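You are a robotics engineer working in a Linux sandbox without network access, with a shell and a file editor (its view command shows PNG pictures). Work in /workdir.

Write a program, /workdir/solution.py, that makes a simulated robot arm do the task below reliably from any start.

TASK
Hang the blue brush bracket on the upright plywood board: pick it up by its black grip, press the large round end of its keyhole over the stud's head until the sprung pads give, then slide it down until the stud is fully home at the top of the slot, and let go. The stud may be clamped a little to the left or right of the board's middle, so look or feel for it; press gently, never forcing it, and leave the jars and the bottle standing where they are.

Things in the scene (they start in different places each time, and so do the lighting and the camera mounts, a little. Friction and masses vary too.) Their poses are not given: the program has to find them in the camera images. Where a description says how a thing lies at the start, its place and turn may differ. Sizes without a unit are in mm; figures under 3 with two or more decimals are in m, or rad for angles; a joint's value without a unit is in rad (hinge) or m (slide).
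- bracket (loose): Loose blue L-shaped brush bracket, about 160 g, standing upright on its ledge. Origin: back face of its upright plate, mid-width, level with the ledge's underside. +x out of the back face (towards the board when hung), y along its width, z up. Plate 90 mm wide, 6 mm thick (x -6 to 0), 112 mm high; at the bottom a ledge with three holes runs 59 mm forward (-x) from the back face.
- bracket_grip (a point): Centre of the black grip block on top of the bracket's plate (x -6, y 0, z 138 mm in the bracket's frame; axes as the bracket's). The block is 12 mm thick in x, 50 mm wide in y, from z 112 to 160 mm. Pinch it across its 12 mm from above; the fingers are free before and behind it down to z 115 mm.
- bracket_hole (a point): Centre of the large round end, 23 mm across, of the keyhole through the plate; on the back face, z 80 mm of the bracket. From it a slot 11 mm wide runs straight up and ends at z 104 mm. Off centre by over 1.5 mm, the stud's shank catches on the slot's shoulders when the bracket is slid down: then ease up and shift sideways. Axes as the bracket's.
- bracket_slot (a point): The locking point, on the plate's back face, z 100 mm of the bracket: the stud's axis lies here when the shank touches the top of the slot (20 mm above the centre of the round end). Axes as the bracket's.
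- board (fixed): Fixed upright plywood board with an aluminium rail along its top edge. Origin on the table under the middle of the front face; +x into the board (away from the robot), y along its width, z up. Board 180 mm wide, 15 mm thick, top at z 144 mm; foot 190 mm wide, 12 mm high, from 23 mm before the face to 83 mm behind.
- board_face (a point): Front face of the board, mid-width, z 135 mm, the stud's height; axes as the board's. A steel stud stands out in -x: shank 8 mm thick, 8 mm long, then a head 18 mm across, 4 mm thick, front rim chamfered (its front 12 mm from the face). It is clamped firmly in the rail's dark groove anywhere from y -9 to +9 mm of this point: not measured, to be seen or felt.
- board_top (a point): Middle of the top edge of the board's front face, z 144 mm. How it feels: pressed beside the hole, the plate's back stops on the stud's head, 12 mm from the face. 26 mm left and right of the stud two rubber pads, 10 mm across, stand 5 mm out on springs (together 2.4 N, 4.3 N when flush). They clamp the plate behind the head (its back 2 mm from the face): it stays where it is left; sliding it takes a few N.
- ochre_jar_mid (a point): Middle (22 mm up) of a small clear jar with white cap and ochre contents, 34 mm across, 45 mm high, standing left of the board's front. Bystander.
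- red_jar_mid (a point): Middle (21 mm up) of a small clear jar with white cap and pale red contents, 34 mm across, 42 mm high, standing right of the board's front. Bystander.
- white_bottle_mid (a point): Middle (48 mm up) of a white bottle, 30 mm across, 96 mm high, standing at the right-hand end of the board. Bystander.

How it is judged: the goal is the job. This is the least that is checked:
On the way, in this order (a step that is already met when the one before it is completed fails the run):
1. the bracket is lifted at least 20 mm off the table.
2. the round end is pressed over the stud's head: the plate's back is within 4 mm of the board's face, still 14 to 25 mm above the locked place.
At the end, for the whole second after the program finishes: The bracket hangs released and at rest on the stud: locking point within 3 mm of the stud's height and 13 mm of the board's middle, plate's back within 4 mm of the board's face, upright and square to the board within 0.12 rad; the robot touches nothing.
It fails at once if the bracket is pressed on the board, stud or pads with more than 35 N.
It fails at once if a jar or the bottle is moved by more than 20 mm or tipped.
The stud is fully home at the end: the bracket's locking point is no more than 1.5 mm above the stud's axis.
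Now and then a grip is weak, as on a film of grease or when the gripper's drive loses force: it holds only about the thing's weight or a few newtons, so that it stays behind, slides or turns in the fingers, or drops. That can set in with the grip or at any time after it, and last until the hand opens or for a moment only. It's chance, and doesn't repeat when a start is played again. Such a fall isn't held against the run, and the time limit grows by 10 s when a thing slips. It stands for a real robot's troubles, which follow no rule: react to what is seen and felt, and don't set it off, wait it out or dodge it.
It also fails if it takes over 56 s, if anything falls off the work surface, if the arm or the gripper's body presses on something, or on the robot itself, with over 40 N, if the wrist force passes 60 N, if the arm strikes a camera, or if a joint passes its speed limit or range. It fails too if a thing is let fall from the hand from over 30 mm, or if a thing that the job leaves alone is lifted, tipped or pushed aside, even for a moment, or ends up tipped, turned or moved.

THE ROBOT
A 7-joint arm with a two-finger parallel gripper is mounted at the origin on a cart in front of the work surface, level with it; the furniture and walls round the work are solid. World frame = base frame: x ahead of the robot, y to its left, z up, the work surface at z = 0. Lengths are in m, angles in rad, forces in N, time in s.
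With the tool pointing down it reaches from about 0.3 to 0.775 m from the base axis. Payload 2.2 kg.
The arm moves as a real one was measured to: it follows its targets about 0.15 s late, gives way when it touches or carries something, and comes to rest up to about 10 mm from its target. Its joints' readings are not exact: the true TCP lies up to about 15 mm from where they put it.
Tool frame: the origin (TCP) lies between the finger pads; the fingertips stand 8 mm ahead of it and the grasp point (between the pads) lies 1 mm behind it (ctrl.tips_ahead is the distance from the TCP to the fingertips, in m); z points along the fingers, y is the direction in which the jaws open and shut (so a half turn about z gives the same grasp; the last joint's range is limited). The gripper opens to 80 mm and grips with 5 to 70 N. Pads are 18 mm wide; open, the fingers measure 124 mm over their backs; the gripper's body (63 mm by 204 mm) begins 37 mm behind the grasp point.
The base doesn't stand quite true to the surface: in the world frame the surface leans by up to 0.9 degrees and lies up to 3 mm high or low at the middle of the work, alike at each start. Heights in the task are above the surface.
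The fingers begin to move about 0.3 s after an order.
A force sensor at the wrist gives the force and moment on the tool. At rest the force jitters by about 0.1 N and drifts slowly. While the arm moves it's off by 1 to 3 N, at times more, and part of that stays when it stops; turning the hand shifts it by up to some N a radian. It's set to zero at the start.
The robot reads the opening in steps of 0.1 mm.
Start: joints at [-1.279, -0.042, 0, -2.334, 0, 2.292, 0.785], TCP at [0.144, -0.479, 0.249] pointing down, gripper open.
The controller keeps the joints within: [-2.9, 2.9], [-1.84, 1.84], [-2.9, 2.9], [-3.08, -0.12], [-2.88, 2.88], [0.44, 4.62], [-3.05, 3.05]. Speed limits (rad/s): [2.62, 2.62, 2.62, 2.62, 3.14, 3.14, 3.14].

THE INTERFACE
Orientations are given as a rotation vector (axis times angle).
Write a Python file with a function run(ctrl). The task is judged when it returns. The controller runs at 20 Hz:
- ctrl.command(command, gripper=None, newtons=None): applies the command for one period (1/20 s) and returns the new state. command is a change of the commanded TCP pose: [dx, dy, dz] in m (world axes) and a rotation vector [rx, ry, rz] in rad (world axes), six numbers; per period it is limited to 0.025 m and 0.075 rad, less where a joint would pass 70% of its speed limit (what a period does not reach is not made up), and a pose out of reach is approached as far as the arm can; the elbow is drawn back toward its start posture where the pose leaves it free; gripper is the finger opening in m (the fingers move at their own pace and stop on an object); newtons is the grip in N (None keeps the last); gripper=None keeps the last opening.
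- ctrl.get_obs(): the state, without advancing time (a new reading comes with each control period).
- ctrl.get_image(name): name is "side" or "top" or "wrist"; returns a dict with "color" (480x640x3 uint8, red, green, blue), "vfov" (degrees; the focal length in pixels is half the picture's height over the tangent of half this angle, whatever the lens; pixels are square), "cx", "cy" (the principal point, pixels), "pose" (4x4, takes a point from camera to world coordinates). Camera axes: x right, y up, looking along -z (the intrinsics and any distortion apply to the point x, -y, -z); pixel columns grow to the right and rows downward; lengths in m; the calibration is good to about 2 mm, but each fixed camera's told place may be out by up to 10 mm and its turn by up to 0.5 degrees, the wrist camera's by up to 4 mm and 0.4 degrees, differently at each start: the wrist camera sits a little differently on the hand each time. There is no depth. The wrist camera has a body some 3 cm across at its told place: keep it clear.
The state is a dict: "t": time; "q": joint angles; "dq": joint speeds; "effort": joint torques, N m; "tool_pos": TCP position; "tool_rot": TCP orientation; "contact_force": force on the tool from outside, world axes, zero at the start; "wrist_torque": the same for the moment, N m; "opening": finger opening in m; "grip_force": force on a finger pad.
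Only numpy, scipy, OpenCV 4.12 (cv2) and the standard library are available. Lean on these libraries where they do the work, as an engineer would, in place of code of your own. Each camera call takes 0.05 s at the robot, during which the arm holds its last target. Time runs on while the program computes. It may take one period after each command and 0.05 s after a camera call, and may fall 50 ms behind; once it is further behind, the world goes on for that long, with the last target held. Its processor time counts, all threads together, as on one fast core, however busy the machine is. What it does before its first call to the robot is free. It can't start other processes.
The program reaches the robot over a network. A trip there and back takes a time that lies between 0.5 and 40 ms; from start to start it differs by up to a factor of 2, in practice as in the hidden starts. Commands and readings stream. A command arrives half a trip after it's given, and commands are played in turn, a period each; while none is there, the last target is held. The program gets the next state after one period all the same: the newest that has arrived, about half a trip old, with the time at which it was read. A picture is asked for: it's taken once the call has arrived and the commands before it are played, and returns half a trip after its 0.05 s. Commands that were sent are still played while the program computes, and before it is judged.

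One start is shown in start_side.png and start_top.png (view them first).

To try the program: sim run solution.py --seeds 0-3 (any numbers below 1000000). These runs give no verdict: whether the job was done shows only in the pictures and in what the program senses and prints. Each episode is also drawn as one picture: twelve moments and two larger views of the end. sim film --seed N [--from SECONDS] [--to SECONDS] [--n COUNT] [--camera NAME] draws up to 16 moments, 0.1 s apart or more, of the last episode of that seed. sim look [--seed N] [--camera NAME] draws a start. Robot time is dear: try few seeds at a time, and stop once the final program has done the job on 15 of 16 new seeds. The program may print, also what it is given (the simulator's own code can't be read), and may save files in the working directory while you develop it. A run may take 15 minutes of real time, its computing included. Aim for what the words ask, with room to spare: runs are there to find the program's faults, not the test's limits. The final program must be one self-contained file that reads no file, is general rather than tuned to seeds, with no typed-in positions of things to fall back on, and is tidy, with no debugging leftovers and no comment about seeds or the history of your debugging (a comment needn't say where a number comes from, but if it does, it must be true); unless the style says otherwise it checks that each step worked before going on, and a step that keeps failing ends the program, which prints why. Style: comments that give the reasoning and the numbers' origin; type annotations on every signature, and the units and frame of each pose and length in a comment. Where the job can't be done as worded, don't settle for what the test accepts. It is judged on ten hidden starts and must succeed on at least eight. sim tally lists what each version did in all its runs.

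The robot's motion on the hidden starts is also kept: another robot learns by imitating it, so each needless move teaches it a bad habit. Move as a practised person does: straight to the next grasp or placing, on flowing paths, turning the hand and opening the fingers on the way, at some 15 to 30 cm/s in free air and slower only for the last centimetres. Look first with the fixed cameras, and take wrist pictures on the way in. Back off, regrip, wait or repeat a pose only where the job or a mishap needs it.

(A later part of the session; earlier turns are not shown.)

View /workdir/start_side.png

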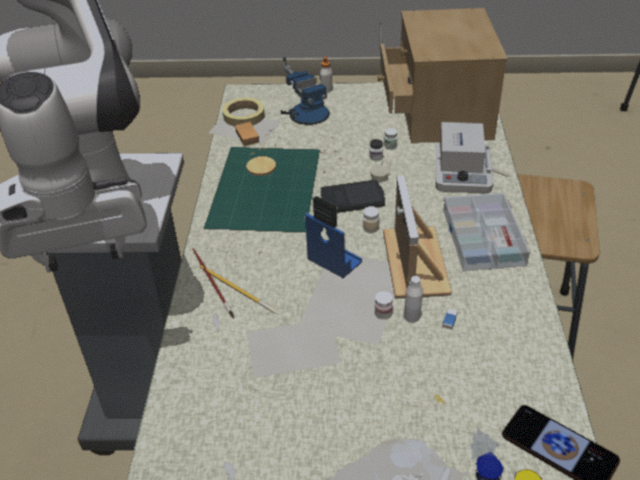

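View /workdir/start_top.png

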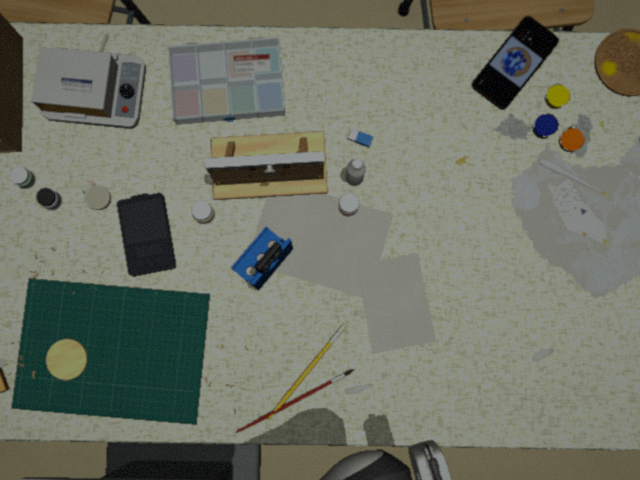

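```bash
cd /workdir; cp solution.py dev/solution_v1.py; cat > solution.py <<'E'
"""Hang the blue brush bracket on the stud of the plywood board.

The top camera finds the bracket and the board roughly. Its calibration and the joint readings are each out by more
than the keyhole's 2.5 mm of play, so the wrist camera then measures the held bracket and the stud in the same
pictures: the errors common to both cancel. Pressing on and sliding home are ended by the wrist force.

Units are m, rad, N and s unless a name or a comment says mm or px. A pose is a 4x4 matrix that takes points from the
thing's own frame (as the task defines it) to the world frame, unless another frame is named. "World" means the base
frame as the joint readings give it. A twist or a pose change is a shift followed by a rotation vector, in world axes.
"""
from __future__ import annotations

import itertools
from collections import deque
from dataclasses import dataclass
from typing import Any, Iterator, Sequence

import cv2
import numpy as np
from numpy.linalg import inv, norm
from scipy.ndimage import maximum_filter
from scipy.optimize import least_squares
from scipy.spatial import ConvexHull
from scipy.spatial.transform import Rotation

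cv2.setNumThreads(1)  # processor time counts for all threads together

Array = np.ndarray
Vector = Sequence[float] | Array

MM = 1e-3
DT = 0.05  # control period, s
UP = np.array([0.0, 0.0, 1.0])

# Where the TCP pinches (m, bracket frame): the fingertips then stand at z 125 mm, 10 mm inside their free range, and
# the gripper's body 11 mm above the block.
GRIP = np.array([-6, 0, 133]) * MM
HOLE = np.array([0, 0, 80]) * MM  # round end of the keyhole (m, bracket frame)
SLOT = np.array([0, 0, 100]) * MM  # locking point (m, bracket frame)
STUD = np.array([0, 0, 135]) * MM  # foot of a centred stud (m, board frame)

OPEN = 36 * MM  # leaves 12 mm each side of the block, about twice the wrist camera's and the arm's errors together
SQUEEZE = 50.0  # N; pressing 52 mm below the 18 mm pads tries to prise them open
WEAK = 20.0  # N; a pad force below this means that the grip has failed
PRESS = 5.5  # N towards the board: a little over the 4.3 N of the sprung pads when flush


class Mishap(Exception):
    """A step went wrong in a way that another try may mend."""


class Stuck(Exception):
    """The job cannot go on."""


# ------------------------------------------------------------------------------------------------------------ poses

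def pose(position: Vector = (0, 0, 0), turn: Vector = (0, 0, 0)) -> Array:
    """Pose from a position (m) and a rotation vector (rad)."""
    result = np.eye(4)
    result[:3, :3] = cv2.Rodrigues(np.array(turn, float))[0]
    result[:3, 3] = position
    return result


def apply(frame: Array, points: Vector) -> Array:
    """Points (m) given in `frame`, in the frame that `frame` is given in."""
    return np.asarray(points) @ frame[:3, :3].T + frame[:3, 3]


def difference(goal: Array, start: Array) -> Array:
    """The pose change (m, rad) that leads from `start` to `goal`."""
    return np.r_[goal[:3, 3] - start[:3, 3], Rotation.from_matrix(goal[:3, :3] @ start[:3, :3].T).as_rotvec()]


def moved(frame: Array, shift: Vector, turn: Vector = (0, 0, 0)) -> Array:
    """`frame` shifted (m) and turned about its own origin (rad), both in world axes."""
    result = frame.copy()
    result[:3, :3] = pose(turn=turn)[:3, :3] @ frame[:3, :3]
    result[:3, 3] += shift
    return result


def yaw_of(frame: Array) -> float:
    """Heading of the frame's x axis (rad, world)."""
    return float(np.arctan2(frame[1, 0], frame[0, 0]))


def wrap(angle: float) -> float:
    """The same angle within -pi to pi."""
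    return (angle + np.pi) % (2 * np.pi) - np.pi


def capped(vector: Array, limit: float) -> Array:
    """`vector`, shortened to `limit` if it is longer."""
    return vector * min(1.0, limit / (norm(vector) + 1e-12))


# ----------------------------------------------------------------------------------------------------------- shapes

BLUE, BLACK, WOOD, METAL, OTHER = range(5)
RING = Rotation.from_euler("z", np.arange(0, 360, 22.5)[:, None], degrees=True).apply([1, 0, 0])  # unit circle


class Solid:
    """A convex part of a thing. `trust` weighs its edges in a fit; a part that `slides` moves with the stud."""

    def __init__(self, corners_mm: Array, material: int, trust: float = 1.0, slides: bool = False) -> None:
        self.corners = corners_mm * MM  # m, the thing's frame
        self.material, self.trust, self.slides = material, trust, slides
        self.planes = np.unique(ConvexHull(self.corners).equations.round(7), axis=0)


def box(x: Vector, y: Vector, z: Vector, bevel: float = 0.0) -> Array:
    """Corners (mm) of a box with these extents (mm) and bevelled edges."""
    corners = np.array(list(itertools.product(x, y, z)), float)
    inward = -bevel * np.sign(corners - corners.mean(0))
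    return np.unique(np.vstack([corners + inward * (1 - axis) for axis in np.eye(3)]), axis=0)


def rod(y: float, rings: Sequence[tuple[float, float]]) -> Array:
    """Corners (mm, board frame) of a round part at the stud's height, from its (x, radius) sections in mm."""
    return np.vstack([[x, y, STUD[2] / MM] + radius * RING[:, ::-1] for x, radius in rings])


# Sizes in mm are the task's. Those it does not give (ledge thickness and holes, lip, gussets, rail height, bevels) and
# the small allowances for rounded edges were measured by fitting these outlines to wrist pictures.
BRACKET = [
    Solid(box((-59, 0), (-45, 45), (0, 5.5)), BLUE),  # ledge
    Solid(box((-6, 0), (-45, 45), (0, 112)), BLUE),  # plate
    Solid(box((-59, -56), (-45, 45), (0, 11)), BLUE),  # lip
    Solid(box((-24, 0), (42.5, 45), (0, 34)), BLUE),  # gussets
    Solid(box((-24, 0), (-45, -42.5), (0, 34)), BLUE),
    Solid(box((-12, 0), (-24.8, 24.8), (112, 160), 2.2), BLACK),  # grip
]
LEDGE_HOLES = np.array([[-31, y, 0] for y in (-28, 0, 28)]) * MM  # m, bracket frame
LEDGE_HOLE_RADIUS, LEDGE_THICKNESS = 7.6 * MM, 5.5 * MM
RAIL = Solid(box((0.3, 14.6), (-90, 90), (126, 144), 0.6), METAL)
BARE_BOARD = [
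    Solid(box((-21.5, 82), (-94.3, 94.3), (0, 12), 1.2), WOOD, trust=0.6),  # foot; shadows blur its edges
    Solid(box((0, 15), (-90, 90), (12, 126)), WOOD, trust=0.6),
    RAIL,
]
BOARD = BARE_BOARD + [
    Solid(rod(0, [(0, 4), (-8, 4)]), METAL, slides=True),  # shank
    Solid(rod(0, [(-8, 9), (-10.5, 9), (-12, 7.5)]), METAL, slides=True),  # head
    Solid(rod(26, [(0, 5), (-5, 5)]), BLACK, slides=True),  # pads
    Solid(rod(-26, [(0, 5), (-5, 5)]), BLACK, slides=True),
]


def resting(turn: Vector) -> Array:
    """Pose of the bracket turned so (rad), with its lowest corner at height 0."""
    frame = pose(turn=turn)
    return moved(frame, -UP * min(apply(frame, solid.corners)[:, 2].min() for solid in BRACKET))


# How a dropped bracket can end up: upright, leaning back, on its back, on its lip and grip, or on either side.
RESTING = [resting(turn) for turn in [(0, 0, 0), (0, 0.3, 0), (0, np.pi / 2, 0),
                                      (0, -np.pi / 2 - np.arctan2(59 - 12, 160 - 11), 0),
                                      (np.pi / 2, 0, 0), (-np.pi / 2, 0, 0)]]


def headings(frames: Sequence[Array], degrees: Sequence[int]) -> list[Array]:
    """Each of the poses turned about the world's vertical by each of the angles."""
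    return [pose(turn=np.radians(angle) * UP) @ frame for frame in frames for angle in degrees]


# ----------------------------------------------------------------------------------------------------------- vision

COARSE = 2  # pictures are shrunk by this for the coarse search
GAMMA = 2.2  # of the pictures' grey values


def blueness(rgb: Array) -> Array:
    """A colour ratio that ignores shadow: 0.1 or more on the bracket, 0 or less on what lies round it."""
    red, green, blue = rgb[..., 0], rgb[..., 1], rgb[..., 2]
    return (blue - np.maximum(red, green)) / (red + green + blue + 30)


def woodness(rgb: Array) -> Array:
    """A colour ratio that ignores shadow: about 0.1 higher on plywood than on metal or the table."""
    red, green, blue = rgb[..., 0], rgb[..., 1], rgb[..., 2]
    return (red - blue) / (red + green + blue + 30)


class View:
    """A picture with its pinhole camera (x right, y down, z ahead) and a mask of the pixels not to be used."""

    def __init__(self, image: dict[str, Any]) -> None:
        self.rgb = image["color"].astype(np.float32)
        self.focal = self.rgb.shape[0] / 2 / np.tan(np.radians(image["vfov"]) / 2)  # px
        self.centre = np.array([image["cx"], image["cy"]]) - 0.5  # px, counted from the first pixel's middle
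        self.pose = image["pose"] @ np.diag([1.0, -1.0, -1.0, 1.0])
        self.from_world = inv(self.pose)
        self.hidden = np.zeros(self.rgb.shape[:2], np.uint8)

    def pixels(self, points: Array) -> Array:
        """Where points (m, camera frame) appear (px)."""
        return points[..., :2] / np.maximum(points[..., 2:], 0.02) * self.focal + self.centre

    def rays(self, pixels: Array) -> Array:
        """Directions of unit depth (camera frame) through pixels."""
        return np.concatenate([(pixels - self.centre) / self.focal, np.ones_like(pixels[..., :1])], -1)

    def on_level(self, pixel: Array, height: float) -> Array:
        """The point (m, world) at `height` (m) that is seen at a pixel."""
        ray = self.pose[:3, :3] @ self.rays(pixel)
        return self.pose[:3, 3] + ray * (height - self.pose[2, 3]) / ray[2]

    def hull(self, frame: Array, corners: Array) -> Array:
        """Outline (px) of a convex part with these corners (m, in `frame`)."""
        return cv2.convexHull(self.pixels(apply(self.from_world @ frame, corners)).astype(np.float32))[:, 0]

    def hide(self, frame: Array, corners: Array, margin: int) -> None:
        """Leave out of later fits what a convex part (m, in `frame`) covers, and `margin` px round it."""
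        hull = self.hull(frame, corners).astype(np.int32)
        cv2.fillConvexPoly(self.hidden, hull, 1)
        cv2.polylines(self.hidden, [hull], True, 1, 2 * margin)

    def likeness(self, material: int) -> Array:
        """A shrunk map, 0 to 1, of how much each pixel looks like BLUE or WOOD."""
        rgb = cv2.resize(self.rgb, None, fx=1 / COARSE, fy=1 / COARSE, interpolation=cv2.INTER_AREA)
        if material == BLUE:
            return np.clip((blueness(rgb) - 0.02) / 0.08, 0, 1)
        tint = woodness(rgb)  # the lighting tints the table too, so wood is judged against the median
        return np.clip((tint - np.median(tint[::3, ::3])) / 0.07, 0, 1)


def match(view: View, seen: Array, solids: list[Solid], frame: Array, reach: int) -> tuple[float, Array]:
    """Shift a pose level, by up to `reach` px, until the silhouette best covers `seen`; also gives the correlation."""
    layers = [(view.hull(frame, solid.corners), solid.material == solids[0].material) for solid in solids]
    if solids is BRACKET:  # without its holes, the bracket looks from above much as it does after a half turn
        layers[1:1] = [(view.hull(frame, hole + 0.9 * LEDGE_HOLE_RADIUS * RING), False) for hole in LEDGE_HOLES]
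    layers = [((hull + 0.5) / COARSE - 0.5, coloured) for hull, coloured in layers]
    extent = np.vstack([hull for hull, _ in layers])
    low = np.maximum(np.floor(extent.min(0)) - 4, 0)
    high = np.minimum(np.ceil(extent.max(0)) + 4, np.array(seen.shape[::-1]) - 1)
    if (high - low < 12).any():
        return 0.0, frame
    size, margin = (high - low + 1).astype(int), reach // COARSE
    drawn = np.zeros(size[::-1], np.uint8)
    for hull, coloured in layers:
        cv2.fillConvexPoly(drawn, ((hull - low) * 16).astype(np.int32), int(coloured), shift=4)
    window = cv2.getRectSubPix(seen, tuple(size + 2 * margin), tuple((low + high) / 2))
    _, score, _, corner = cv2.minMaxLoc(cv2.matchTemplate(window, drawn.astype(np.float32), cv2.TM_CCOEFF_NORMED))
    middle, level = (low + high) / 2 * COARSE, apply(frame, solids[0].corners)[:, 2].mean() + 0.03
    shift = view.on_level(middle + (np.array(corner) - margin) * COARSE, level) - view.on_level(middle, level)
    return score, moved(frame, shift)


def recentre(view: View, solids: list[Solid], frame: Array, reach: int) -> Array:
    """Bring a pose that is out by up to `reach` px near enough for the edge fit."""
    return match(view, view.likeness(solids[0].material), solids, frame, reach)[1]


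def first_hit(solids: list[Solid], eye: Array, rays: Array, stud_y: float) -> tuple[Array, Array]:
    """For rays from `eye` (m, the thing's frame): the first solid met (len(solids) for none) and its depth (m)."""
    depth = np.full((len(solids) + 1, len(rays)), np.inf)
    depth[-1] = 1e3
    for index, solid in enumerate(solids):
        gap = solid.planes[:, :3] @ (eye - [0, stud_y * solid.slides, 0]) + solid.planes[:, 3]
        rate = solid.planes[:, :3] @ rays.T + 1e-12
        crossing = -gap[:, None] / rate
        enter = np.where(rate < 0, crossing, 0).max(0)
        leave = np.where(rate > 0, crossing, np.inf).min(0)
        depth[index] = np.where(enter < leave, enter, np.inf)
    return depth.argmin(0), depth.min(0)


def hole_rims(view: View, to_camera: Array) -> tuple[Array, Array]:
    """Points (m, bracket frame) that bound the view down through the ledge's holes, and their picture normals."""
    eye = inv(to_camera)[:3, 3]
    radial = np.tile(RING, (len(LEDGE_HOLES), 1))
    points = np.repeat(LEDGE_HOLES, len(RING), 0) + radial * LEDGE_HOLE_RADIUS
    points[:, 2] = LEDGE_THICKNESS * (((eye - points) * radial).sum(1) > 0)  # upper rim near the eye, lower far from it
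    pixels = view.pixels(apply(to_camera, points))
    along = view.pixels(apply(to_camera, points + np.cross(0.1 * MM * UP, radial))) - pixels
    normals = along[:, ::-1] * [1, -1] / norm(along, axis=1, keepdims=True)
    hit, _ = first_hit(BRACKET, eye, view.rays(pixels) @ to_camera[:3, :3], 0.0)
    keep = (hit == 0) & (eye[2] > 0.7 * norm(eye))
    return points[keep], normals[keep]


def outline(view: View, solids: list[Solid], frame: Array, stud_y: float) -> tuple[Array, Array, Array, Array, Array]:
    """Sample the visible edges at which the material changes.

    Gives the points (m, the thing's frame), their pixels, their outward normals in the picture, the solid that each
    lies on and the material seen beyond it.
    """
    to_camera = view.from_world @ frame
    samples = []
    for index, solid in enumerate(solids):
        corners = solid.corners + [0, stud_y * solid.slides, 0]
        pixels = view.pixels(apply(to_camera, corners))
        ring = cv2.convexHull(pixels.astype(np.float32), returnPoints=False)[:, 0]
        ring = np.r_[ring, ring[0]]
        sides = np.diff(pixels[ring], axis=0)
        length = norm(sides, axis=1) + 1e-9
        start = np.r_[0, np.cumsum(length)]
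        spacing = 2 if solid.slides else 4  # px; the stud is small and matters most
        at = np.linspace(0, start[-1], int(np.clip(start[-1] / spacing, 8, 160)) + 1)[1:]
        side = np.clip(np.searchsorted(start, at) - 1, 0, len(sides) - 1)
        share = ((at - start[side]) / length[side])[:, None]
        samples.append((corners[ring[side]] * (1 - share) + corners[ring[side + 1]] * share,
                        (sides / length[:, None])[side, ::-1] * [1, -1], np.full(len(at), index)))
    points, normals, owner = map(np.concatenate, zip(*samples))

    # Rays just inside and outside each point tell whether it is seen, and against what.
    material = np.array([solid.material for solid in solids] + [OTHER])
    in_camera = apply(to_camera, points)
    probes = np.vstack([view.pixels(in_camera) + step * normals for step in (-0.3, 0.3, 2.5)])
    hit, depth = first_hit(solids, inv(to_camera)[:3, 3], view.rays(probes) @ to_camera[:3, :3], stud_y)
    inside, outside, further = hit.reshape(3, -1)
    keep = ((inside == owner) & (material[outside] != material[owner]) & (material[further] == material[outside])
            & (depth.reshape(3, -1)[1] > in_camera[:, 2] - 2 * MM))
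    points, normals, owner, beyond = points[keep], normals[keep], owner[keep], material[outside[keep]]
    if solids is BRACKET:
        rims, rim_normals = hole_rims(view, to_camera)
        points, normals = np.vstack([points, rims]), np.vstack([normals, rim_normals])
        owner, beyond = np.pad(owner, (0, len(rims))), np.pad(beyond, (0, len(rims)), constant_values=OTHER)

    pixels = view.pixels(apply(to_camera, points))
    clipped = np.clip(pixels, 6, np.array(view.hidden.shape[::-1]) - 7)
    keep = (clipped == pixels).all(1) & (view.hidden[clipped[:, 1].astype(int), clipped[:, 0].astype(int)] == 0)
    return points[keep], pixels[keep], normals[keep], owner[keep], beyond[keep]


def find_edges(view: View, pixels: Array, normals: Array, inner: Array, outer: Array, reach: int) -> tuple[Array, Array]:
    """Seek the change from material `inner` to `outer` within `reach` px along each normal: offsets (px), found."""
    offsets = np.arange(-reach - 4, reach + 5)
    grid = pixels[:, None] + offsets[None, :, None] * normals[:, None]
    along = (normals[:, ::-1] * [1, -1])[:, None]
    profile = np.mean([cv2.remap(view.rgb, (grid + step * along).astype(np.float32), None, cv2.INTER_LINEAR,
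                                 borderMode=cv2.BORDER_REPLICATE) for step in (-1, 0, 1)], axis=0)

    def at(values: Array, shift: int) -> Array:
        """The values `shift` px outward of each candidate offset."""
        return values[:, 4 + shift:5 + shift + 2 * reach]

    # Each measure is scaled to fall by about 1 across a clear edge, and ratios keep shadows from passing as edges.
    wood = woodness(profile) / 0.1
    measure = np.select([case[:, None] for case in (inner == BLUE, inner == BLACK, inner == WOOD, outer == WOOD)],
                        [np.clip(blueness(profile), -0.03, 0.14) / 0.11,
                         -np.log(np.clip(profile.max(2), 10, 90)) / 0.6, wood, -wood], -2.5 * wood)
    fall = (at(measure, -2) + at(measure, -1) - at(measure, 1) - at(measure, 2)) / 2
    bare = (inner == METAL) & (outer == OTHER)  # the rail and the table may differ in brightness alone
    brightness = np.log(profile[..., 2] + 10) / 0.3
    fall[bare] = np.maximum(fall, abs(at(brightness, -2) - at(brightness, 2)))[bare]

    # Blur mixes light, not grey values. Where the hue changes it marks the edge better than the shading does.
    light = (profile / 255) ** GAMMA
    colour = light - light.mean(2, keepdims=True) * np.where((inner == BLACK) | bare, 0.0, 0.9)[:, None, None]
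    slope = norm(at(colour, -1) - at(colour, 1), axis=2) ** (0.5 / GAMMA)
    best = (np.clip(fall, 0, 1) * slope * np.exp(-0.5 * (offsets[4:-4] / (reach + 1)) ** 2)).argmax(1)

    # The inner colour's share, summed over the five pixels round the edge, places it to a fraction of a pixel.
    rows = np.arange(len(pixels))
    window = colour[rows[:, None], best[:, None] + np.arange(1, 8)]
    outside = window[:, 5:].mean(1, keepdims=True)
    contrast = window[:, :2].mean(1, keepdims=True) - outside
    fine = ((window[:, 1:6] - outside) * contrast).sum((1, 2)) / ((contrast ** 2).sum((1, 2)) + 1e-12) - 2.5
    return best - reach + fine, (fall[rows, best] > 0.35) & (abs(fine) < 1.5)


@dataclass
class Fit:
    """A thing as one picture shows it."""

    pose: Array
    stud_y: float  # m, board frame
    support: float  # share of the outline found within 1 px: mostly over 0.7 for a true fit, under 0.4 for a false one
    stud_support: float  # the same for the stud and the pads alone


def fit(view: View, solids: list[Solid], guess: Array, spread: Vector, reaches: Sequence[int],
        stud_y: float = 0.0, stud_spread: float = 1e-6) -> Fit:
    """Fit a thing's outline to the picture, seeking edges within each of `reaches` (px) in turn.

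    `spread` (m, rad; the thing's axes) and `stud_spread` (m) say how far the guesses may be out. Turns are taken about
    GRIP, where the fingers hold the bracket; on the board that point lies at the stud.
    """
    scale = np.r_[spread, stud_spread]
    slides, trust, material = map(np.array, zip(*[(solid.slides, solid.trust, solid.material) for solid in solids]))
    before, after = guess @ pose(GRIP), pose(-GRIP)

    def placed(trial: Array) -> Array:
        """The pose for a trial correction (m, rad)."""
        return before @ pose(trial[:3], trial[3:6]) @ after

    def miss(trial: Array) -> Array:
        """Distance (px) of each outline point from its edge."""
        at = view.pixels(apply(view.from_world @ placed(trial), points + sideways * (trial[6] - state[6])))
        return ((at - pixels) * normals).sum(1) - offsets

    def residuals(scaled: Array) -> Array:
        """The misses under a robust loss, followed by the departure from the guess, which must stay quadratic."""
        error = miss(scaled * scale) / max(0.6, reach / 3)
        return np.r_[0.5 * trust[owner] * found * error / (1 + error ** 2) ** 0.35, scaled]

    state, good = np.zeros(7), np.zeros(0, bool)
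    for reach in reaches:
        points, pixels, normals, owner, beyond = outline(view, solids, placed(state), stud_y + state[6])
        if len(points) < 20:
            return Fit(guess, stud_y, 0.0, 0.0)
        offsets, found = find_edges(view, pixels, normals, material[owner], beyond, reach)
        sideways = np.outer(slides[owner], [0, 1, 0])
        solved = scale * least_squares(residuals, state / scale, method="lm", xtol=1e-3, ftol=1e-3, max_nfev=60).x
        state, good = solved, found & (abs(miss(solved)) < 1.0)
    return Fit(placed(state), stud_y + state[6], good.mean(), good[slides[owner]].sum() / max(slides[owner].sum(), 1))


def search(view: View, solids: list[Solid], attitudes: list[Array], size: float, spread: Vector, reach: int) -> Fit | None:
    """Find a thing some `size` m across, lying in about one of `attitudes`, anywhere within the arm's reach."""
    seen = view.likeness(solids[0].material)
    width = size * view.focal / view.pose[2, 3] / COARSE  # px of the shrunk map
    blobs = cv2.GaussianBlur(seen, (0, 0), width / 4) - cv2.GaussianBlur(seen, (0, 0), width / 2)
    # The infinite border rules out blobs that run off the picture, such as furniture.
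    rows, columns = np.nonzero((blobs == maximum_filter(blobs, int(width), mode="constant", cval=np.inf)) & (blobs > 0.03))
    places = [view.on_level(np.array([columns[k], rows[k]]) * COARSE, 0.03) for k in np.argsort(-blobs[rows, columns])]
    places = [place for place in places if place[0] > 0 and 0.3 < norm(place[:2]) < 0.8][:2]
    middle = np.vstack([solid.corners for solid in solids[:2]]).mean(0)
    guesses = [moved(frame, (place - apply(frame, middle)) * [1, 1, 0]) for place in places for frame in attitudes]
    matches = sorted((match(view, seen, solids, guess, int(0.35 * width * COARSE)) for guess in guesses),
                     key=lambda item: -item[0])
    rivals: list[Array] = []  # distinct poses that match about equally well; their edges decide between them
    for score, frame in matches:
        if score > max(0.5, matches[0][0] - 0.1) and all(norm(difference(frame, other)) > 0.25 for other in rivals):
            rivals.append(frame)
    fits = [fit(view, solids, frame, spread, (reach, reach // 2 + 1, 2)) for frame in rivals[:4]]
    return max(fits, key=lambda found: found.support, default=None)


def scan_for_stud(view: View, board: Array) -> float:
    """The stud's place along the rail (m, board frame), to 1 mm, by trying its whole range."""
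    points, _, normals, owner, beyond = outline(view, BOARD, board, 0.0)
    keep = np.array([solid.slides for solid in BOARD])[owner]
    if not keep.any():
        return 0.0
    shifts = np.arange(-11, 12) * MM  # its 9 mm each way, and 2 mm for the error of the board's pose
    pixels = view.pixels(apply(view.from_world @ board, points[keep] + shifts[:, None, None] * [0, 1, 0]))
    telling = abs(((pixels[-1] - pixels[0]) * normals[keep]).sum(1))  # edges along the rail say nothing
    inner = np.array([solid.material for solid in BOARD])[owner]
    normals, inner, beyond = (np.concatenate([values[keep]] * len(shifts)) for values in (normals, inner, beyond))
    _, found = find_edges(view, pixels.reshape(-1, 2), normals, inner, beyond, 1)
    return shifts[np.convolve(found.reshape(len(shifts), -1) @ telling, [1, 2, 1], "same").argmax()]


# -------------------------------------------------------------------------------------------------------------- arm

# Share of a target step that the arm makes in each of the following periods, rounded from a fit to recorded moves.
RESPONSE = np.array([0.0, 0.0, 0.15, 0.3, 0.3, 0.2, 0.05])
ALL_AXES, NO_AXES = np.eye(3), np.zeros((3, 3))


class Arm:
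    """Moves the tool smoothly, and makes up for the offsets that joint friction and the load leave."""

    def __init__(self, ctrl: Any) -> None:
        self.ctrl = ctrl
        self.state = ctrl.get_obs()
        self.aim = self.tool  # where the tool should be
        self.trim = np.zeros(6)  # pose change that is added to the aim to get it there
        self.sent = deque([self.aim] * len(RESPONSE), maxlen=len(RESPONSE))  # targets, newest first
        self.velocity = np.zeros(6)  # twist of the aim (m/s, rad/s)
        self.focus = np.eye(4)  # the point that is steered and turned about, as a pose in the tool frame
        self.forces = deque([self.force], maxlen=5)  # the last quarter second's readings
        self.fingers = (OPEN, WEAK)  # ordered opening (m) and force (N)

    @property
    def tool(self) -> Array:
        """The measured tool pose."""
        return pose(self.state["tool_pos"], self.state["tool_rot"])

    @property
    def force(self) -> Array:
        """The force on the tool (N, world axes)."""
        return np.array(self.state["contact_force"])

    def picture(self, camera: str) -> View:
        """Take a picture; the arm holds its last target for that period."""
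        self.sent.appendleft(self.sent[0])
        return View(self.ctrl.get_image(camera))

    def step(self, velocity: Array, free: Array = ALL_AXES, free_turn: bool = True) -> None:
        """Move the aim at a twist (m/s, rad/s) for one period.

        The trim follows the gap between where the tool is and where its known lag would put it, so that the lag itself
        cannot make it hunt. It is learnt only along the axes that `free` projects on, so as not to push against a
        contact, and fades out in fast moves, where the gap is mostly inertia.
        """
        self.velocity = velocity
        aim, here = moved(self.aim @ self.focus, velocity[:3] * DT, velocity[3:] * DT), self.tool @ self.focus
        self.aim = aim @ inv(self.focus)
        behind = np.array([difference(sent @ self.focus, here) for sent in self.sent])
        travel = (behind[0] - behind[-1]) / (len(behind) * DT)
        calm = 1 / (1 + (norm(travel[:3]) / 0.13) ** 4 + (norm(travel[3:]) / 0.4) ** 4)
        change = calm * (RESPONSE @ behind) - self.trim
        self.trim = np.r_[capped(self.trim[:3] + 0.25 * free @ change[:3], 15 * MM),
                          capped(self.trim[3:] + 0.12 * free_turn * change[3:], 0.05)]
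        command = difference(moved(aim, self.trim[:3], self.trim[3:]) @ inv(self.focus), self.sent[0])
        shift, turn = capped(command[:3], 0.0249), capped(command[3:], 0.0749)  # the controller's limits
        self.sent.appendleft(moved(self.sent[0], shift, turn))
        self.state = self.ctrl.command(np.r_[shift, turn], *self.fingers)
        self.forces.append(self.force)

    def hold(self) -> None:
        """Keep the target for one period."""
        self.step(np.zeros(6), NO_AXES, False)

    def relax(self) -> None:
        """Stop pushing: take the target back to where the tool is."""
        self.aim, self.trim = self.tool, np.zeros(6)
        self.hold()

    def pursuit(self, goal: Array, speed: float, spin: float = 0.0) -> Array:
        """The twist that heads for a tool pose at up to `speed` (m/s) and brakes in time.

        The sign of `spin` picks the way round for a turn of about half a circle.
        """
        gap = difference(goal @ self.focus, self.aim @ self.focus)
        if spin * gap[5] < 0 and abs(gap[5]) > 2.0:
            gap[3:] *= 1 - 2 * np.pi / norm(gap[3:])
        length = np.array([norm(gap[:3]), norm(gap[3:])]) + 1e-9
        # 1.35 rad/s is 90% of what the controller allows; braking is at 0.45 m/s^2 and 3 rad/s^2, with a soft end.
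        rate = np.minimum.reduce([[speed, 1.35], np.sqrt(2 * np.array([0.45, 3.0]) * length), 8 * length])
        if length[1] > 0.3:  # pace the travel so that a long turn is made on the way
            rate[0] = min(rate[0], max(0.1, 1.4 * length[0] * rate[1] / length[1]))
        return gap * np.repeat(rate / length, 3)

    def steer(self, velocity: Array, free: Array = ALL_AXES) -> None:
        """One period towards a twist (m/s, rad/s), at no more than 0.9 m/s^2 and 5 rad/s^2, which rounds corners."""
        change = velocity - self.velocity
        self.step(self.velocity + np.r_[capped(change[:3], 0.9 * DT), capped(change[3:], 5.0 * DT)], free)

    def toward(self, goal: Array, speed: float = 0.28, spin: float = 0.0) -> None:
        """One period towards a tool pose."""
        self.steer(self.pursuit(goal, speed, spin))

    def away(self, goal: Array) -> float:
        """How far (m) the aim is from a tool pose, counting 0.1 m for each rad."""
        return float(norm(difference(goal, self.aim) * np.repeat([1, 0.1], 3)))

    def glide(self, goal: Array, within: float, speed: float = 0.28, spin: float = 0.0) -> None:
        """Head for a tool pose until the aim is `within` (m) of it; the next move takes over the speed."""
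        while self.away(goal) > within:
            self.toward(goal, speed, spin)

    def periods(self, seconds: float, task: str) -> Iterator[None]:
        """Count off the periods of a step; running out of time is a mishap."""
        end = self.state["t"] + seconds
        while self.state["t"] < end:
            yield
        raise Mishap(f"could not {task} within {seconds:g} s")

    def open(self, width: float = OPEN) -> None:
        """Open to `width` (m), and keep still until the fingers are 4 mm clear on each side."""
        clear = min(self.state["opening"] + 8 * MM, width - 2 * MM)
        self.fingers = (width, WEAK)
        for _ in self.periods(2, "open the fingers"):
            if self.state["opening"] > clear:
                return
            self.hold()

    def swing_to(self, yaw: float, place: Array) -> float | None:
        """The turn (rad) to a tool heading (rad, unwrapped) above `place` (m, world); None if joint 7 cannot."""
        joints = self.state["q"]
        # With the tool pointing down, its heading is 45 degrees + the arm's bearing - joint 7 (range 3.05 rad).
        if abs(np.pi / 4 + np.arctan2(place[1], place[0]) - yaw) > 2.75:
            return None
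        estimate = np.pi / 4 + joints[0] + joints[2] - joints[6]
        return yaw - (estimate + wrap(yaw_of(self.tool) - estimate))


# -------------------------------------------------------------------------------------------------------------- job

class Job:
    """What is known of the scene, and the steps of the job."""

    def __init__(self, ctrl: Any) -> None:
        """Find the board and the bracket with the top camera."""
        self.arm = Arm(ctrl)
        self.mount = inv(self.arm.tool) @ self.arm.picture("wrist").pose  # wrist camera pose, tool frame
        top = self.arm.picture("top")
        flat = [10 * MM, 10 * MM, 1e-4, 1e-4, 1e-4, 0.1]  # both stand level on the table
        board = search(top, BARE_BOARD, headings([np.eye(4)], range(-40, 41, 5)), 0.16, flat, 5)
        bracket = search(top, BRACKET, headings([np.eye(4)], range(0, 360, 10)), 0.08, flat, 5)
        # At 1.6 mm a pixel the board's edges run into each other, so even a true fit has little support.
        if board is None or board.support < 0.2 or bracket is None or bracket.support < 0.5:
            raise Stuck("the top camera does not show both the board and the bracket")
        self.board, self.stud_y = board.pose, scan_for_stud(top, board.pose)
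        self.board_measured = False  # whether the wrist camera has seen the board
        self.bracket = bracket.pose  # where it was last seen out of the hand
        self.grasp = np.eye(4)  # planned tool pose, bracket frame
        self.held = np.eye(4)  # measured bracket pose, tool frame
        self.spin = 0.0  # sign of the turn from the grasp to the board
        self.offset = np.zeros(3)  # shift of the stud tried by feel (m, board frame)
        self.tare = np.zeros(3)  # wrist force without contact (N, world axes)

    # ---- knowing where things are

    def stud(self) -> Array:
        """Pose of the stud's foot, with the board's axes."""
        return self.board @ pose(STUD + [0, self.stud_y, 0] + self.offset)

    def keyhole(self, bracket: Array | None = None) -> Array:
        """The round end's place (m, stud frame), by default that of the held bracket."""
        return apply(inv(self.stud()) @ (self.arm.tool @ self.held if bracket is None else bracket), HOLE)

    def hooked(self, bracket: Array) -> bool:
        """Whether the plate is behind the stud's head and slid far enough down to stay there unheld."""
        x, y, z = self.keyhole(bracket)
        return x > -5 * MM and abs(y) < 8 * MM and -26 * MM < z < -5 * MM

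    def hanging(self, standoff: float) -> Array:
        """Tool pose that holds the round end on the stud's axis, `standoff` (m) before the face.

        The plate leans in by a third of a degree: were its bottom to touch first, the keyhole would stay short.
        """
        return self.stud() @ pose((-standoff, 0, 0), (0, 0.006, 0)) @ pose(-HOLE) @ inv(self.held)

    def felt(self) -> Array:
        """The contact force (N, board axes)."""
        return (self.arm.force - self.tare) @ self.board[:3, :3]

    def holding(self) -> bool:
        """Whether the fingers are shut on the 12 mm block."""
        return self.arm.fingers[0] == 0 and 6 * MM < self.arm.state["opening"] < 25 * MM

    def feel_grip(self) -> None:
        """Raise a mishap unless the fingers still hold the block firmly."""
        if not self.holding():
            raise Mishap("the bracket is not in the fingers")
        if self.arm.state["grip_force"] < WEAK:
            raise Mishap("the grip has gone weak")

    def wrist_view(self) -> tuple[View, Array]:
        """A wrist picture with the fingers masked, and the tool pose at which it was taken."""
        view = self.arm.picture("wrist")
        tool = view.pose @ inv(self.mount)
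        half = self.arm.state["opening"] / 2 / MM
        finger = np.vstack([box((-9, 9), (half, half + 12), (-10, 8)), box((-12, 12), (half, half + 28), (-45, -35))])
        for side in (-1, 1):
            view.hide(tool, finger * [1, side, 1] * MM, 14)  # 14 px: the mount's 4 mm of error, seen from 0.1 m
        return view, tool

    def fit_bracket(self, view: View, guess: Array, spread: Vector, reaches: Sequence[int]) -> Fit:
        """Fit the bracket; against the board, the rail covers part of it."""
        if norm(self.keyhole(guess) * [1, 0.2, 0.2]) < 15 * MM:
            view.hide(self.board, RAIL.corners, 4)
        return fit(view, BRACKET, guess, spread, reaches)

    def see_bracket(self, roughly_known: bool) -> bool:
        """Measure the free bracket with the wrist camera; false if it is not where it should be."""
        view, _ = self.wrist_view()
        guess = recentre(view, BRACKET, self.bracket, 60) if roughly_known else self.bracket
        found = self.fit_bracket(view, guess, [8 * MM] * 3 + [0.02, 0.02, 0.04], (12, 5, 2))
        if found.support < 0.55:
            return False
        if not self.board_measured:  # the top camera's error is much the same for both
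            self.board = moved(self.board, found.pose[:3, 3] - self.bracket[:3, 3])
        self.bracket = found.pose
        return True

    def see_held(self, view: View, tool: Array) -> bool:
        """Measure how the bracket sits in the hand; false if it has slipped too far to go on with."""
        expected = tool @ self.held
        found = self.fit_bracket(view, expected, [2 * MM, 4 * MM, 4 * MM, 0.03, 0.01, 0.01], (8, 3, 2))
        if found.support < 0.65:  # it may have slid along the fingers, or turned between them
            wide = [3 * MM, 8 * MM, 8 * MM, 0.15, 0.08, 0.01]
            others = [self.fit_bracket(view, expected @ pose(slide * MM * UP), wide, (24, 10, 4, 2))
                      for slide in (-20, -8, 8)]
            found = max([found] + others, key=lambda other: other.support)
        if found.support < 0.5:
            return False
        self.held = inv(tool) @ found.pose
        slip = difference(self.held @ self.grasp, np.eye(4))  # tool axes; the pads have 27 mm to the block's top
        return abs(slip[2]) < 11 * MM and norm(slip[3:]) < 0.1

    def look_ahead(self, roughly_known: bool) -> bool:
        """Measure the held bracket and the stud in one wrist picture; false if the stud is not seen."""
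        view, tool = self.wrist_view()
        if not self.see_held(view, tool):
            raise Mishap("the bracket has slipped in the fingers")
        for solid in BRACKET:
            view.hide(tool @ self.held, solid.corners, 5)
        if roughly_known:
            spread = [6 * MM] * 3 + [0.02] * 3
            guess = fit(view, BARE_BOARD, recentre(view, BARE_BOARD, self.board, 36), spread, (14, 7)).pose
            found = fit(view, BOARD, guess, spread, (5, 3, 2), scan_for_stud(view, guess), 2 * MM)
        else:
            found = fit(view, BOARD, self.board, [4 * MM] * 3 + [0.01, 0.01, 0.02], (7, 4, 2), self.stud_y, 1 * MM)
        if found.support < 0.45 or found.stud_support < 0.45:
            return False
        self.board, self.stud_y, self.board_measured = found.pose, found.stud_y, True
        return True

    # ---- picking up

    def approach(self) -> None:
        """Swing in above the grip, measuring the bracket twice on the way."""
        arm = self.arm
        # Of the two grasps and the two ways round to the board, take what joint 7 allows with the least turning.
        turn = wrap(yaw_of(self.board) - yaw_of(self.bracket))
        options = []
        for side, swing in itertools.product((1, -1), (turn, turn - np.sign(turn) * 2 * np.pi)):
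            grasp = pose(GRIP, side * np.pi / 2 * UP) @ pose(turn=(np.pi, 0, 0))
            first = arm.swing_to(yaw_of(self.board @ grasp) - swing, self.bracket[:3, 3])
            if first is not None:
                options.append((abs(first) + abs(swing), first, swing, grasp))
        _, spin, self.spin, self.grasp = min(options, key=lambda option: option[0])

        arm.focus, arm.fingers = np.eye(4), (OPEN, WEAK)
        looks, misses = deque([0.11, 0.035]), 0  # m still to go when a picture is due
        for _ in arm.periods(6, "reach the bracket"):
            goal = self.bracket @ self.grasp
            gap = difference(goal, arm.tool)
            off = norm(gap[:2]) + 0.06 * abs(gap[5])
            if looks and off < looks[0]:
                if self.see_bracket(len(looks) == 2):
                    looks.popleft()
                elif (misses := misses + 1) > 8:
                    raise Mishap("the wrist camera does not see the bracket")
            if not looks and off < 10 * MM:
                return
            # A funnel: the fingertips keep 15 mm or more above the block until they are lined up with it.
            arm.toward(moved(goal, UP * (0.05 + min(0.04, 0.6 * off))), spin=spin)

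    def close(self) -> None:
        """Come down over the grip and pinch it."""
        arm = self.arm
        goal = self.bracket @ self.grasp
        for _ in arm.periods(3, "close on the grip"):
            if norm(difference(goal, arm.tool)[:3]) < 22 * MM:  # the fingers need half a second to get there
                arm.fingers = (0.0, SQUEEZE)
            if arm.fingers[0] == 0 and (arm.state["grip_force"] > SQUEEZE / 2 or arm.state["opening"] < 12.5 * MM):
                break
            arm.toward(goal, 0.15)
        self.tare = arm.force
        arm.relax()
        self.held = inv(arm.tool) @ self.bracket
        arm.focus = pose(apply(self.held, HOLE))

    def lift(self) -> None:
        """Rise straight up until the ledge will clear the 45 mm jars, and see that the bracket comes along."""
        arm, checked = self.arm, False
        goal = moved(arm.aim, UP * (self.bracket[2, 3] + 0.075 - (arm.aim @ self.held)[2, 3]))
        for _ in arm.periods(3, "lift the bracket"):
            self.feel_grip()
            height = (arm.tool @ self.held)[2, 3] - self.bracket[2, 3]
            if height > 10 * MM and not checked:
                checked = self.see_held(*self.wrist_view())
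                if not checked:
                    raise Mishap("the bracket has not come up with the fingers")
            if height > 38 * MM:  # the arm's lag carries it up 25 mm more before it moves sideways
                return
            arm.toward(goal, 0.18)

    # ---- hanging

    def clear_the_board(self) -> None:
        """From beside or close before the board, first draw the bracket out to where it can turn."""
        arm = self.arm
        x, y, _ = apply(inv(self.board), arm.aim[:3, 3])  # m, board frame
        # The ledge swings 70 mm round the grip; the bottle stands a little before the face at the right-hand end.
        if x < -0.095 or (x < 0 and abs(y) < 0.05 and abs(difference(self.hanging(0.0), arm.aim)[5]) < 0.7):
            return
        beside = max(y, 0.16) if y > 0 else min(y, -0.22)
        corners = [(x, beside), (-0.13, beside)] if x > 0 else [(-0.13, y)]
        for corner in corners:
            goal = arm.aim.copy()
            goal[:2, 3] = apply(self.board, [*corner, 0])[:2]
            goal[2, 3] = self.hanging(0.0)[2, 3] + 15 * MM
            while norm(difference(goal, arm.aim)[:2]) > 0.04:
                self.feel_grip()
                arm.toward(goal, 0.22)

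    def carry(self) -> None:
        """Bring the round end onto the stud's axis, turning on the way, and find the stud."""
        arm, misses = self.arm, 0
        self.clear_the_board()
        for _ in arm.periods(7, "bring the bracket before the stud"):
            self.feel_grip()
            at = self.keyhole()
            off = norm(at[1:]) + 0.06 * abs(difference(self.hanging(0.0), arm.tool)[5])
            if off < 22 * MM and at[0] > -0.11:
                if self.look_ahead(True):
                    return
                if (misses := misses + 1) > 8:
                    raise Mishap("the wrist camera does not see the stud")
            # A funnel: while out of line, keep back from the board and some 25 mm above the jars.
            goal = moved(self.hanging(0.05 + min(0.05, 0.9 * off)), UP * min(0.015, 0.15 * off))
            arm.toward(goal, 0.22, self.spin)

    def comply(self, velocity: Vector) -> None:
        """One period in contact at a velocity (m/s, board axes); the wrist yields in pitch, so that is taken back."""
        axes = self.board[:3, :3]
        pitch = difference(self.arm.tool @ self.held, self.board)[3:] @ axes[:, 1]
        twist = np.r_[axes @ velocity, -3.0 * max(pitch - 0.01, 0.0) * axes[:, 1]]
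        self.arm.step(twist, np.outer(axes[:, 1], axes[:, 1]), False)

    def press_once(self) -> bool:
        """Advance along the stud's axis until something stops the plate; true if that is the board."""
        arm = self.arm
        looks = [-0.055, -0.029]  # m from the face; any nearer, and the grip block hides the stud
        for _ in arm.periods(6, "press the keyhole over the stud"):
            at = self.keyhole()
            if at[0] < -4 * MM:  # past this the pads help to hold the plate, and it is best to go on
                self.feel_grip()
            if looks and at[0] > looks[0]:
                self.look_ahead(False)
                looks = [due for due in looks if due > at[0]]
            if at[0] < -16 * MM:  # still 4 mm short of the head
                self.tare = np.mean(arm.forces, axis=0)
            force, normal = self.felt(), self.board[:3, 0]
            limit = PRESS + 2.5 * (-9 * MM < at[0] < -2 * MM)  # allow for rubbing while the head is in the hole
            if at[0] >= -16 * MM and -force[0] > limit:
                return at[0] > -5 * MM
            # It never reverses, which would take the joints through their friction; it slows if out of line.
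            standoff = -self.keyhole(arm.aim @ self.held)[0]
            speed = np.clip(2.5 * (standoff - 10 * MM), 0.025, 0.12)
            if at[0] < -13 * MM:
                allowed = 1 * MM + 0.25 * max(-at[0] - 18 * MM, 0.0)
                speed *= np.clip(2 - norm(at[1:]) / allowed, 0.2 if at[0] < -16 * MM else 0.0, 1.0)
            if at[0] < -6 * MM:
                twist = arm.pursuit(self.hanging(standoff), 0.1) + np.r_[normal * speed, 0, 0, 0]
                arm.steer(twist, ALL_AXES - np.outer(normal, normal))
            else:
                self.comply([speed, 0.002 * force[1], 0.002 * force[2]])
        return False

    def press(self) -> None:
        """Press the round end over the head; if the plate stops on it, look again, then feel round in 2 mm steps."""
        for y, z in [(0, 0), (0, 0), (0, 2), (0, -2), (2, 0), (-2, 0)]:
            self.offset = np.array([0, y, z]) * MM
            if self.press_once():
                return
            print("The plate stopped on the stud's head: easing off.")
            self.arm.relax()
            for _ in self.arm.periods(2, "ease off the stud"):
                if self.keyhole()[0] < -22 * MM:
                    break
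                self.arm.toward(self.hanging(26 * MM), 0.08)
        raise Mishap("the keyhole would not go over the stud's head")

    def slide_once(self) -> bool:
        """Slide down, kept against the pads; true if a firm stop ends it."""
        for _ in self.arm.periods(3, "slide the bracket down"):
            depth, force = -self.keyhole()[2], self.felt()
            # Sliding takes about 4 N. Short of the slot's 20 mm it takes more to count as a stop.
            if force[2] > (7.5 if depth > 17 * MM else 13):
                return True
            if depth > 36 * MM:  # even slipping fingers would by now have brought the palm down on the block
                break
            self.comply([0.003 * (force[0] + PRESS), 0.002 * force[1], -0.03])
        return False

    def slide(self) -> None:
        """Slide the stud home; if the shank catches on a shoulder, ease up and shift sideways."""
        arm, side = self.arm, 0.0
        for shift in (2 * MM, -4 * MM, 6 * MM, -8 * MM, 0.0):
            stopped = self.slide_once()
            # The shoulder is round, so it pushes the plate towards the side on which the shank would enter.
            side = side or np.copysign(1.0, self.felt()[1] - self.keyhole()[1] / MM)
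            arm.relax()
            firm = self.see_held(*self.wrist_view()) and arm.state["grip_force"] > WEAK
            # The only other stop, the shoulder, comes within the first 10 mm.
            if stopped and -24 * MM < self.keyhole()[2] < -17 * MM:
                return
            if not (stopped and firm):
                raise Mishap("the fingers slid on the grip before the stud was home")
            print("The shank caught on a shoulder of the slot: easing up.")
            for period in range(14):  # 4 mm up, then across
                velocity = [0.0, 4 * MM / (6 * DT)] if period < 6 else [side * shift / (8 * DT), 0.0]
                self.comply([0.003 * (self.felt()[0] + PRESS), *velocity])
        raise Mishap("the shank would not enter the slot")

    def release(self) -> None:
        """Let go, rise clear, and see that the bracket hangs at the top of its slot."""
        arm = self.arm
        arm.open()
        arm.glide(moved(arm.tool, 0.06 * UP), 2 * MM, 0.2)
        self.bracket = self.stud() @ pose([-2 * MM, 0, 0] - SLOT)
        view, _ = self.wrist_view()
        found = self.fit_bracket(view, self.bracket, [2 * MM, 3 * MM, 3 * MM, 0.03, 0.01, 0.01], (6, 3, 2))
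        above = apply(inv(self.stud()) @ found.pose, SLOT)[2]
        # Height is along this picture's line of sight, so it only confirms roughly what the firm stop has shown.
        if found.support < 0.4 or abs(above) > 4 * MM:
            raise Mishap("the bracket does not hang at the top of its slot")
        print(f"Hung after {arm.state['t']:.1f} s; the locking point is seen {above / MM:+.1f} mm above the stud.")

    # ---- mending mishaps

    def lower(self, goal: Array) -> None:
        """Go down to a tool pose, or until the tool meets something."""
        arm = self.arm
        self.tare = np.mean(arm.forces, axis=0)
        for _ in arm.periods(4, "come down"):
            left = arm.tool[2, 3] - goal[2, 3]  # m
            if left < 1 * MM or self.felt()[2] > 5:
                break
            arm.toward(goal, np.clip(3 * left, 0.03, 0.15))
        arm.relax()

    def put_down(self) -> None:
        """Stand the held bracket where it stood, or between the jars before the board if that is nearer."""
        arm = self.arm
        now = arm.tool @ self.held
        turned = wrap(yaw_of(now) - yaw_of(self.board))
        back = 0.05 + 0.055 * min(abs(turned), 1.0)  # m from the face to the grip: keeps the ledge off the foot
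        spots = [self.board @ pose((-back, 0, 0), turned * UP) @ pose(-GRIP * [1, 1, 0])]
        if not self.hooked(self.bracket):
            spots.append(self.bracket)
        self.bracket = min(spots, key=lambda spot: norm(difference(spot, now)[:2]))
        goal = moved(self.bracket @ inv(self.held), -2 * MM * UP)
        if norm(difference(self.bracket, now)[:2]) > 10 * MM:
            self.tare = arm.force
            above = moved(goal, UP * (now[2, 3] - self.bracket[2, 3] + 2 * MM))
            while arm.away(above) > 6 * MM and self.holding():
                if self.felt()[0] > 8 and self.keyhole()[0] > -15 * MM:  # the head holds the plate back
                    arm.relax()
                    self.bracket = arm.tool @ self.held
                    return
                arm.toward(above, 0.03 if self.keyhole()[0] > -15 * MM and abs(turned) < 0.3 else 0.15)
        if self.holding():
            self.lower(goal)

    def find_again(self) -> None:
        """Rise, and seek the bracket below with the wrist camera until two pictures agree that it lies still."""
        arm = self.arm
        arm.focus = np.eye(4)
        level = moved(pose(turn=(np.pi, 0, 0)), arm.tool[:3, 3], yaw_of(arm.tool) * UP)
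        lookout = moved(level, UP * (0.27 - level[2, 3]))  # the camera then sees some 0.3 m all round
        arm.glide(moved(arm.tool, UP * max(0.24 - level[2, 3], 0.0)), 0.015, 0.2)
        arm.glide(lookout, 2 * MM, 0.2)
        attitudes = [moved(frame, self.board[2, 3] * UP) for frame in headings(RESTING, range(0, 360, 15))]
        spread = [10 * MM] * 3 + [0.15] * 3
        for attempt in range(4):
            view, _ = self.wrist_view()
            found = search(view, BRACKET, attitudes, 0.08, spread, 14)
            if found is not None:
                found = fit(self.wrist_view()[0], BRACKET, found.pose, spread, (10, 4, 2))
                if found.support > 0.6:
                    self.bracket = found.pose
                    return
            # Perhaps it is cut off or behind the fingers: bring the largest blue patch under the camera.
            seen = cv2.blur(view.likeness(BLUE), (41, 41))
            place = view.on_level(np.array(cv2.minMaxLoc(seen)[3]) * COARSE, 0.03)
            shift = (place - view.on_level(view.centre - [0, 40], 0.03)) * [1, 1, 0]
            lookout = moved(lookout, capped(shift, 0.12))
            arm.glide(lookout, 2 * MM, 0.2)
        raise Stuck("the bracket is nowhere to be seen")

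    def stand_up(self) -> None:
        """Right a fallen bracket as one lifts a lid: pinch the grip lightly, as a hinge, and swing it over the heel."""
        arm = self.arm
        up = self.bracket[2, :3]  # the vertical, bracket frame
        on_side = abs(up[1]) > abs(up[0])
        heel = np.array([-30, -45 * np.sign(up[1]), 0] if on_side else [-59 * (up[0] > 0), 0, 0]) * MM
        heel, pinch = apply(self.bracket, [heel, GRIP + 12 * MM * UP])  # m, world
        axis = self.bracket[:3, 0 if on_side else 1]
        yaws = np.arctan2(axis[1], axis[0]) + np.pi / 2 + np.pi * np.arange(-2, 3)
        swings = [(swing, yaw) for yaw in yaws if (swing := arm.swing_to(yaw, pinch)) is not None]
        swing, yaw = min(swings, key=lambda option: abs(option[0]))
        goal = moved(pose(turn=(np.pi, 0, 0)), pinch, yaw * UP)

        # The gripper's body (mm, tool frame) must keep out of the space of the board and the bottle (m, board frame).
        body = np.array(list(itertools.product((-32, 32), np.linspace(-102, 102, 7), [-38]))) * MM
        body = apply(inv(self.board) @ goal, body)
        if ((body > [-0.025, -0.17, 0.0]) & (body < [0.09, 0.10, 0.15])).all(1).any() or norm(pinch[:2]) > 0.76:
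            raise Stuck("the bracket has fallen where the hand cannot get at it")

        width = OPEN if on_side else 0.075
        arm.fingers = (width, WEAK)
        arm.glide(moved(goal, UP * (0.22 - pinch[2])), 0.01, spin=swing)
        arm.glide(moved(goal, 0.05 * UP), 0.005, 0.2)
        self.lower(goal)
        arm.fingers = (0.0, 6.0)
        for _ in arm.periods(2, "pinch the fallen bracket"):
            if arm.state["grip_force"] > 3 and arm.state["opening"] < width - 15 * MM:
                break
            arm.hold()
        start = arm.tool
        righting = Rotation.align_vectors(UP, self.bracket[:3, 2])[0].as_rotvec()
        for share in np.linspace(0, 1, 12)[1:]:
            place = heel + Rotation.from_rotvec(share * righting).apply(start[:3, 3] - heel)
            arm.glide(moved(start, place - start[:3, 3]), 0.015 if share < 1 else 1 * MM, 0.15)
        for _ in RESPONSE:
            arm.hold()
        arm.open(width)

    def recover(self, give_up: bool) -> None:
        """After a mishap, end with a sound grip, or else with the hand open and the bracket upright and located."""
        arm = self.arm
        if self.keyhole()[0] > -16 * MM and norm(self.keyhole()[1:]) < 0.04:
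            arm.relax()
        while norm(arm.velocity) > 1e-6:
            arm.steer(np.zeros(6), NO_AXES)
        if self.holding():
            seated = self.see_held(*self.wrist_view())
            if self.hooked(arm.tool @ self.held):
                self.bracket = arm.tool @ self.held
            elif seated and arm.state["grip_force"] > WEAK and not give_up:
                return
            else:
                self.put_down()
        arm.open()
        if give_up or self.see_bracket(False):
            return
        for _ in range(3):
            self.find_again()
            if self.bracket[2, 2] > np.cos(0.12):
                return
            print("The bracket has fallen over: standing it up.")
            self.stand_up()
        raise Stuck("the bracket would not stand up")

    def hang(self) -> None:
        """Do what remains of the job, from wherever the hand and the bracket are."""
        if not self.holding():
            error = difference(inv(self.bracket) @ self.arm.tool, self.grasp)  # bracket axes
            astride = abs(error[0]) < 8 * MM and norm(error[1:3]) < 0.03 and norm(error[3:]) < 0.3
            if not astride:
                if 0.0 < error[2] + 0.05 < 0.095 and norm(error[:2]) < 0.05:  # first lift the fingers off the block
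                    self.arm.glide(moved(self.arm.tool, UP * (0.06 - error[2])), 0.01, 0.2)
                self.approach()
            self.close()
        if not self.hooked(self.arm.tool @ self.held):
            self.lift()
            self.carry()
            self.press()
        self.slide()
        self.release()


def run(ctrl: Any) -> None:
    """Hang the bracket, trying again after a mishap for as long as the 56 s allow."""
    try:
        job = Job(ctrl)
        for tries_left in reversed(range(5)):
            try:
                job.hang()
                return
            except Mishap as mishap:
                print(f"Mishap at {job.arm.state['t']:.1f} s: {mishap}.")
                give_up = tries_left == 0 or job.arm.state["t"] > 44  # a clean try takes about 10 s
                job.recover(give_up)
                if give_up:
                    raise
    except (Mishap, Stuck) as reason:
        print(f"Giving up: {reason}.")
E
cat > dev/trace.py <<'E'

def _tr(name,after=None):
    f=getattr(Job,name)
    def g(s,*a,**k):
        t=s.arm.state['t'];r=f(s,*a,**k)
        print('   %.2f-%.2f %s -> %s'%(t,s.arm.state['t'],name,r),after(s) if after else '');return r
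    setattr(Job,name,g)
_kh=lambda s:'hole %s F %s rot %s grip %.0f'%((s.keyhole()*1000).round(1),s.felt().round(1),np.degrees(difference(s.arm.tool@s.held,s.board)[3:]).round(1),s.arm.state['grip_force'])
_sp=lambda s:'sup %.2f %.2f'%(_REC['fit'][-1][-1]['support'],_REC['fit'][-1][-1]['stud_support'])
_br=lambda s:'bracket %s %s '%((s.bracket[:3,3]*1000).round(1),np.degrees(Rotation.from_matrix(s.bracket[:3,:3]).as_euler('xyz')).round(1))+_sp(s)
_tr('see_bracket',_br);_tr('find_again',_br);_tr('close');_tr('put_down');_tr('stand_up')
_tr('look_ahead',lambda s:'stud %s y %.1f %s hole %s'%((s.stud()[:3,3]*1000).round(1),s.stud_y*1000,_sp(s),(s.keyhole()*1000).round(1)))
_tr('press_once',_kh);_tr('slide_once',_kh);_tr('slide',lambda s:_kh(s)+' '+_sp(s));_tr('release',_sp)
_sh=Job.see_held
def _see(s,v,t):
    h=s.held;r=_sh(s,v,t);c=difference(inv(h)@s.held@pose(GRIP),pose(GRIP))
    if not r or abs(c[2])>.002 or norm(c[3:])>.02 or _REC['fit'][-1][-1]['support']<.75: print('   %.2f held %s moved'%(s.arm.state['t'],r),(c[:3]*1000).round(1),np.degrees(c[3:]).round(1),_sp(s),'grip %.0f'%s.arm.state['grip_force'])
    return r
Job.see_held=_see
_cp=Job.comply;_cm=_P.command
E
sed -i '$d' dev/trace.py
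cat > dev/go.sh <<'E'
cd /workdir; cat solution.py dev/wrap.py dev/trace.py $2 > dev/dev_run.py; sim run dev/dev_run.py --seeds $1 > dev/last.log; cat dev/last.log >> dev/all.log; grep -v -E "drawn|printed" dev/last.log | sed 's/peaks (.*limit)//'
E
bash dev/go.sh 22,44,60,129,90,58
```

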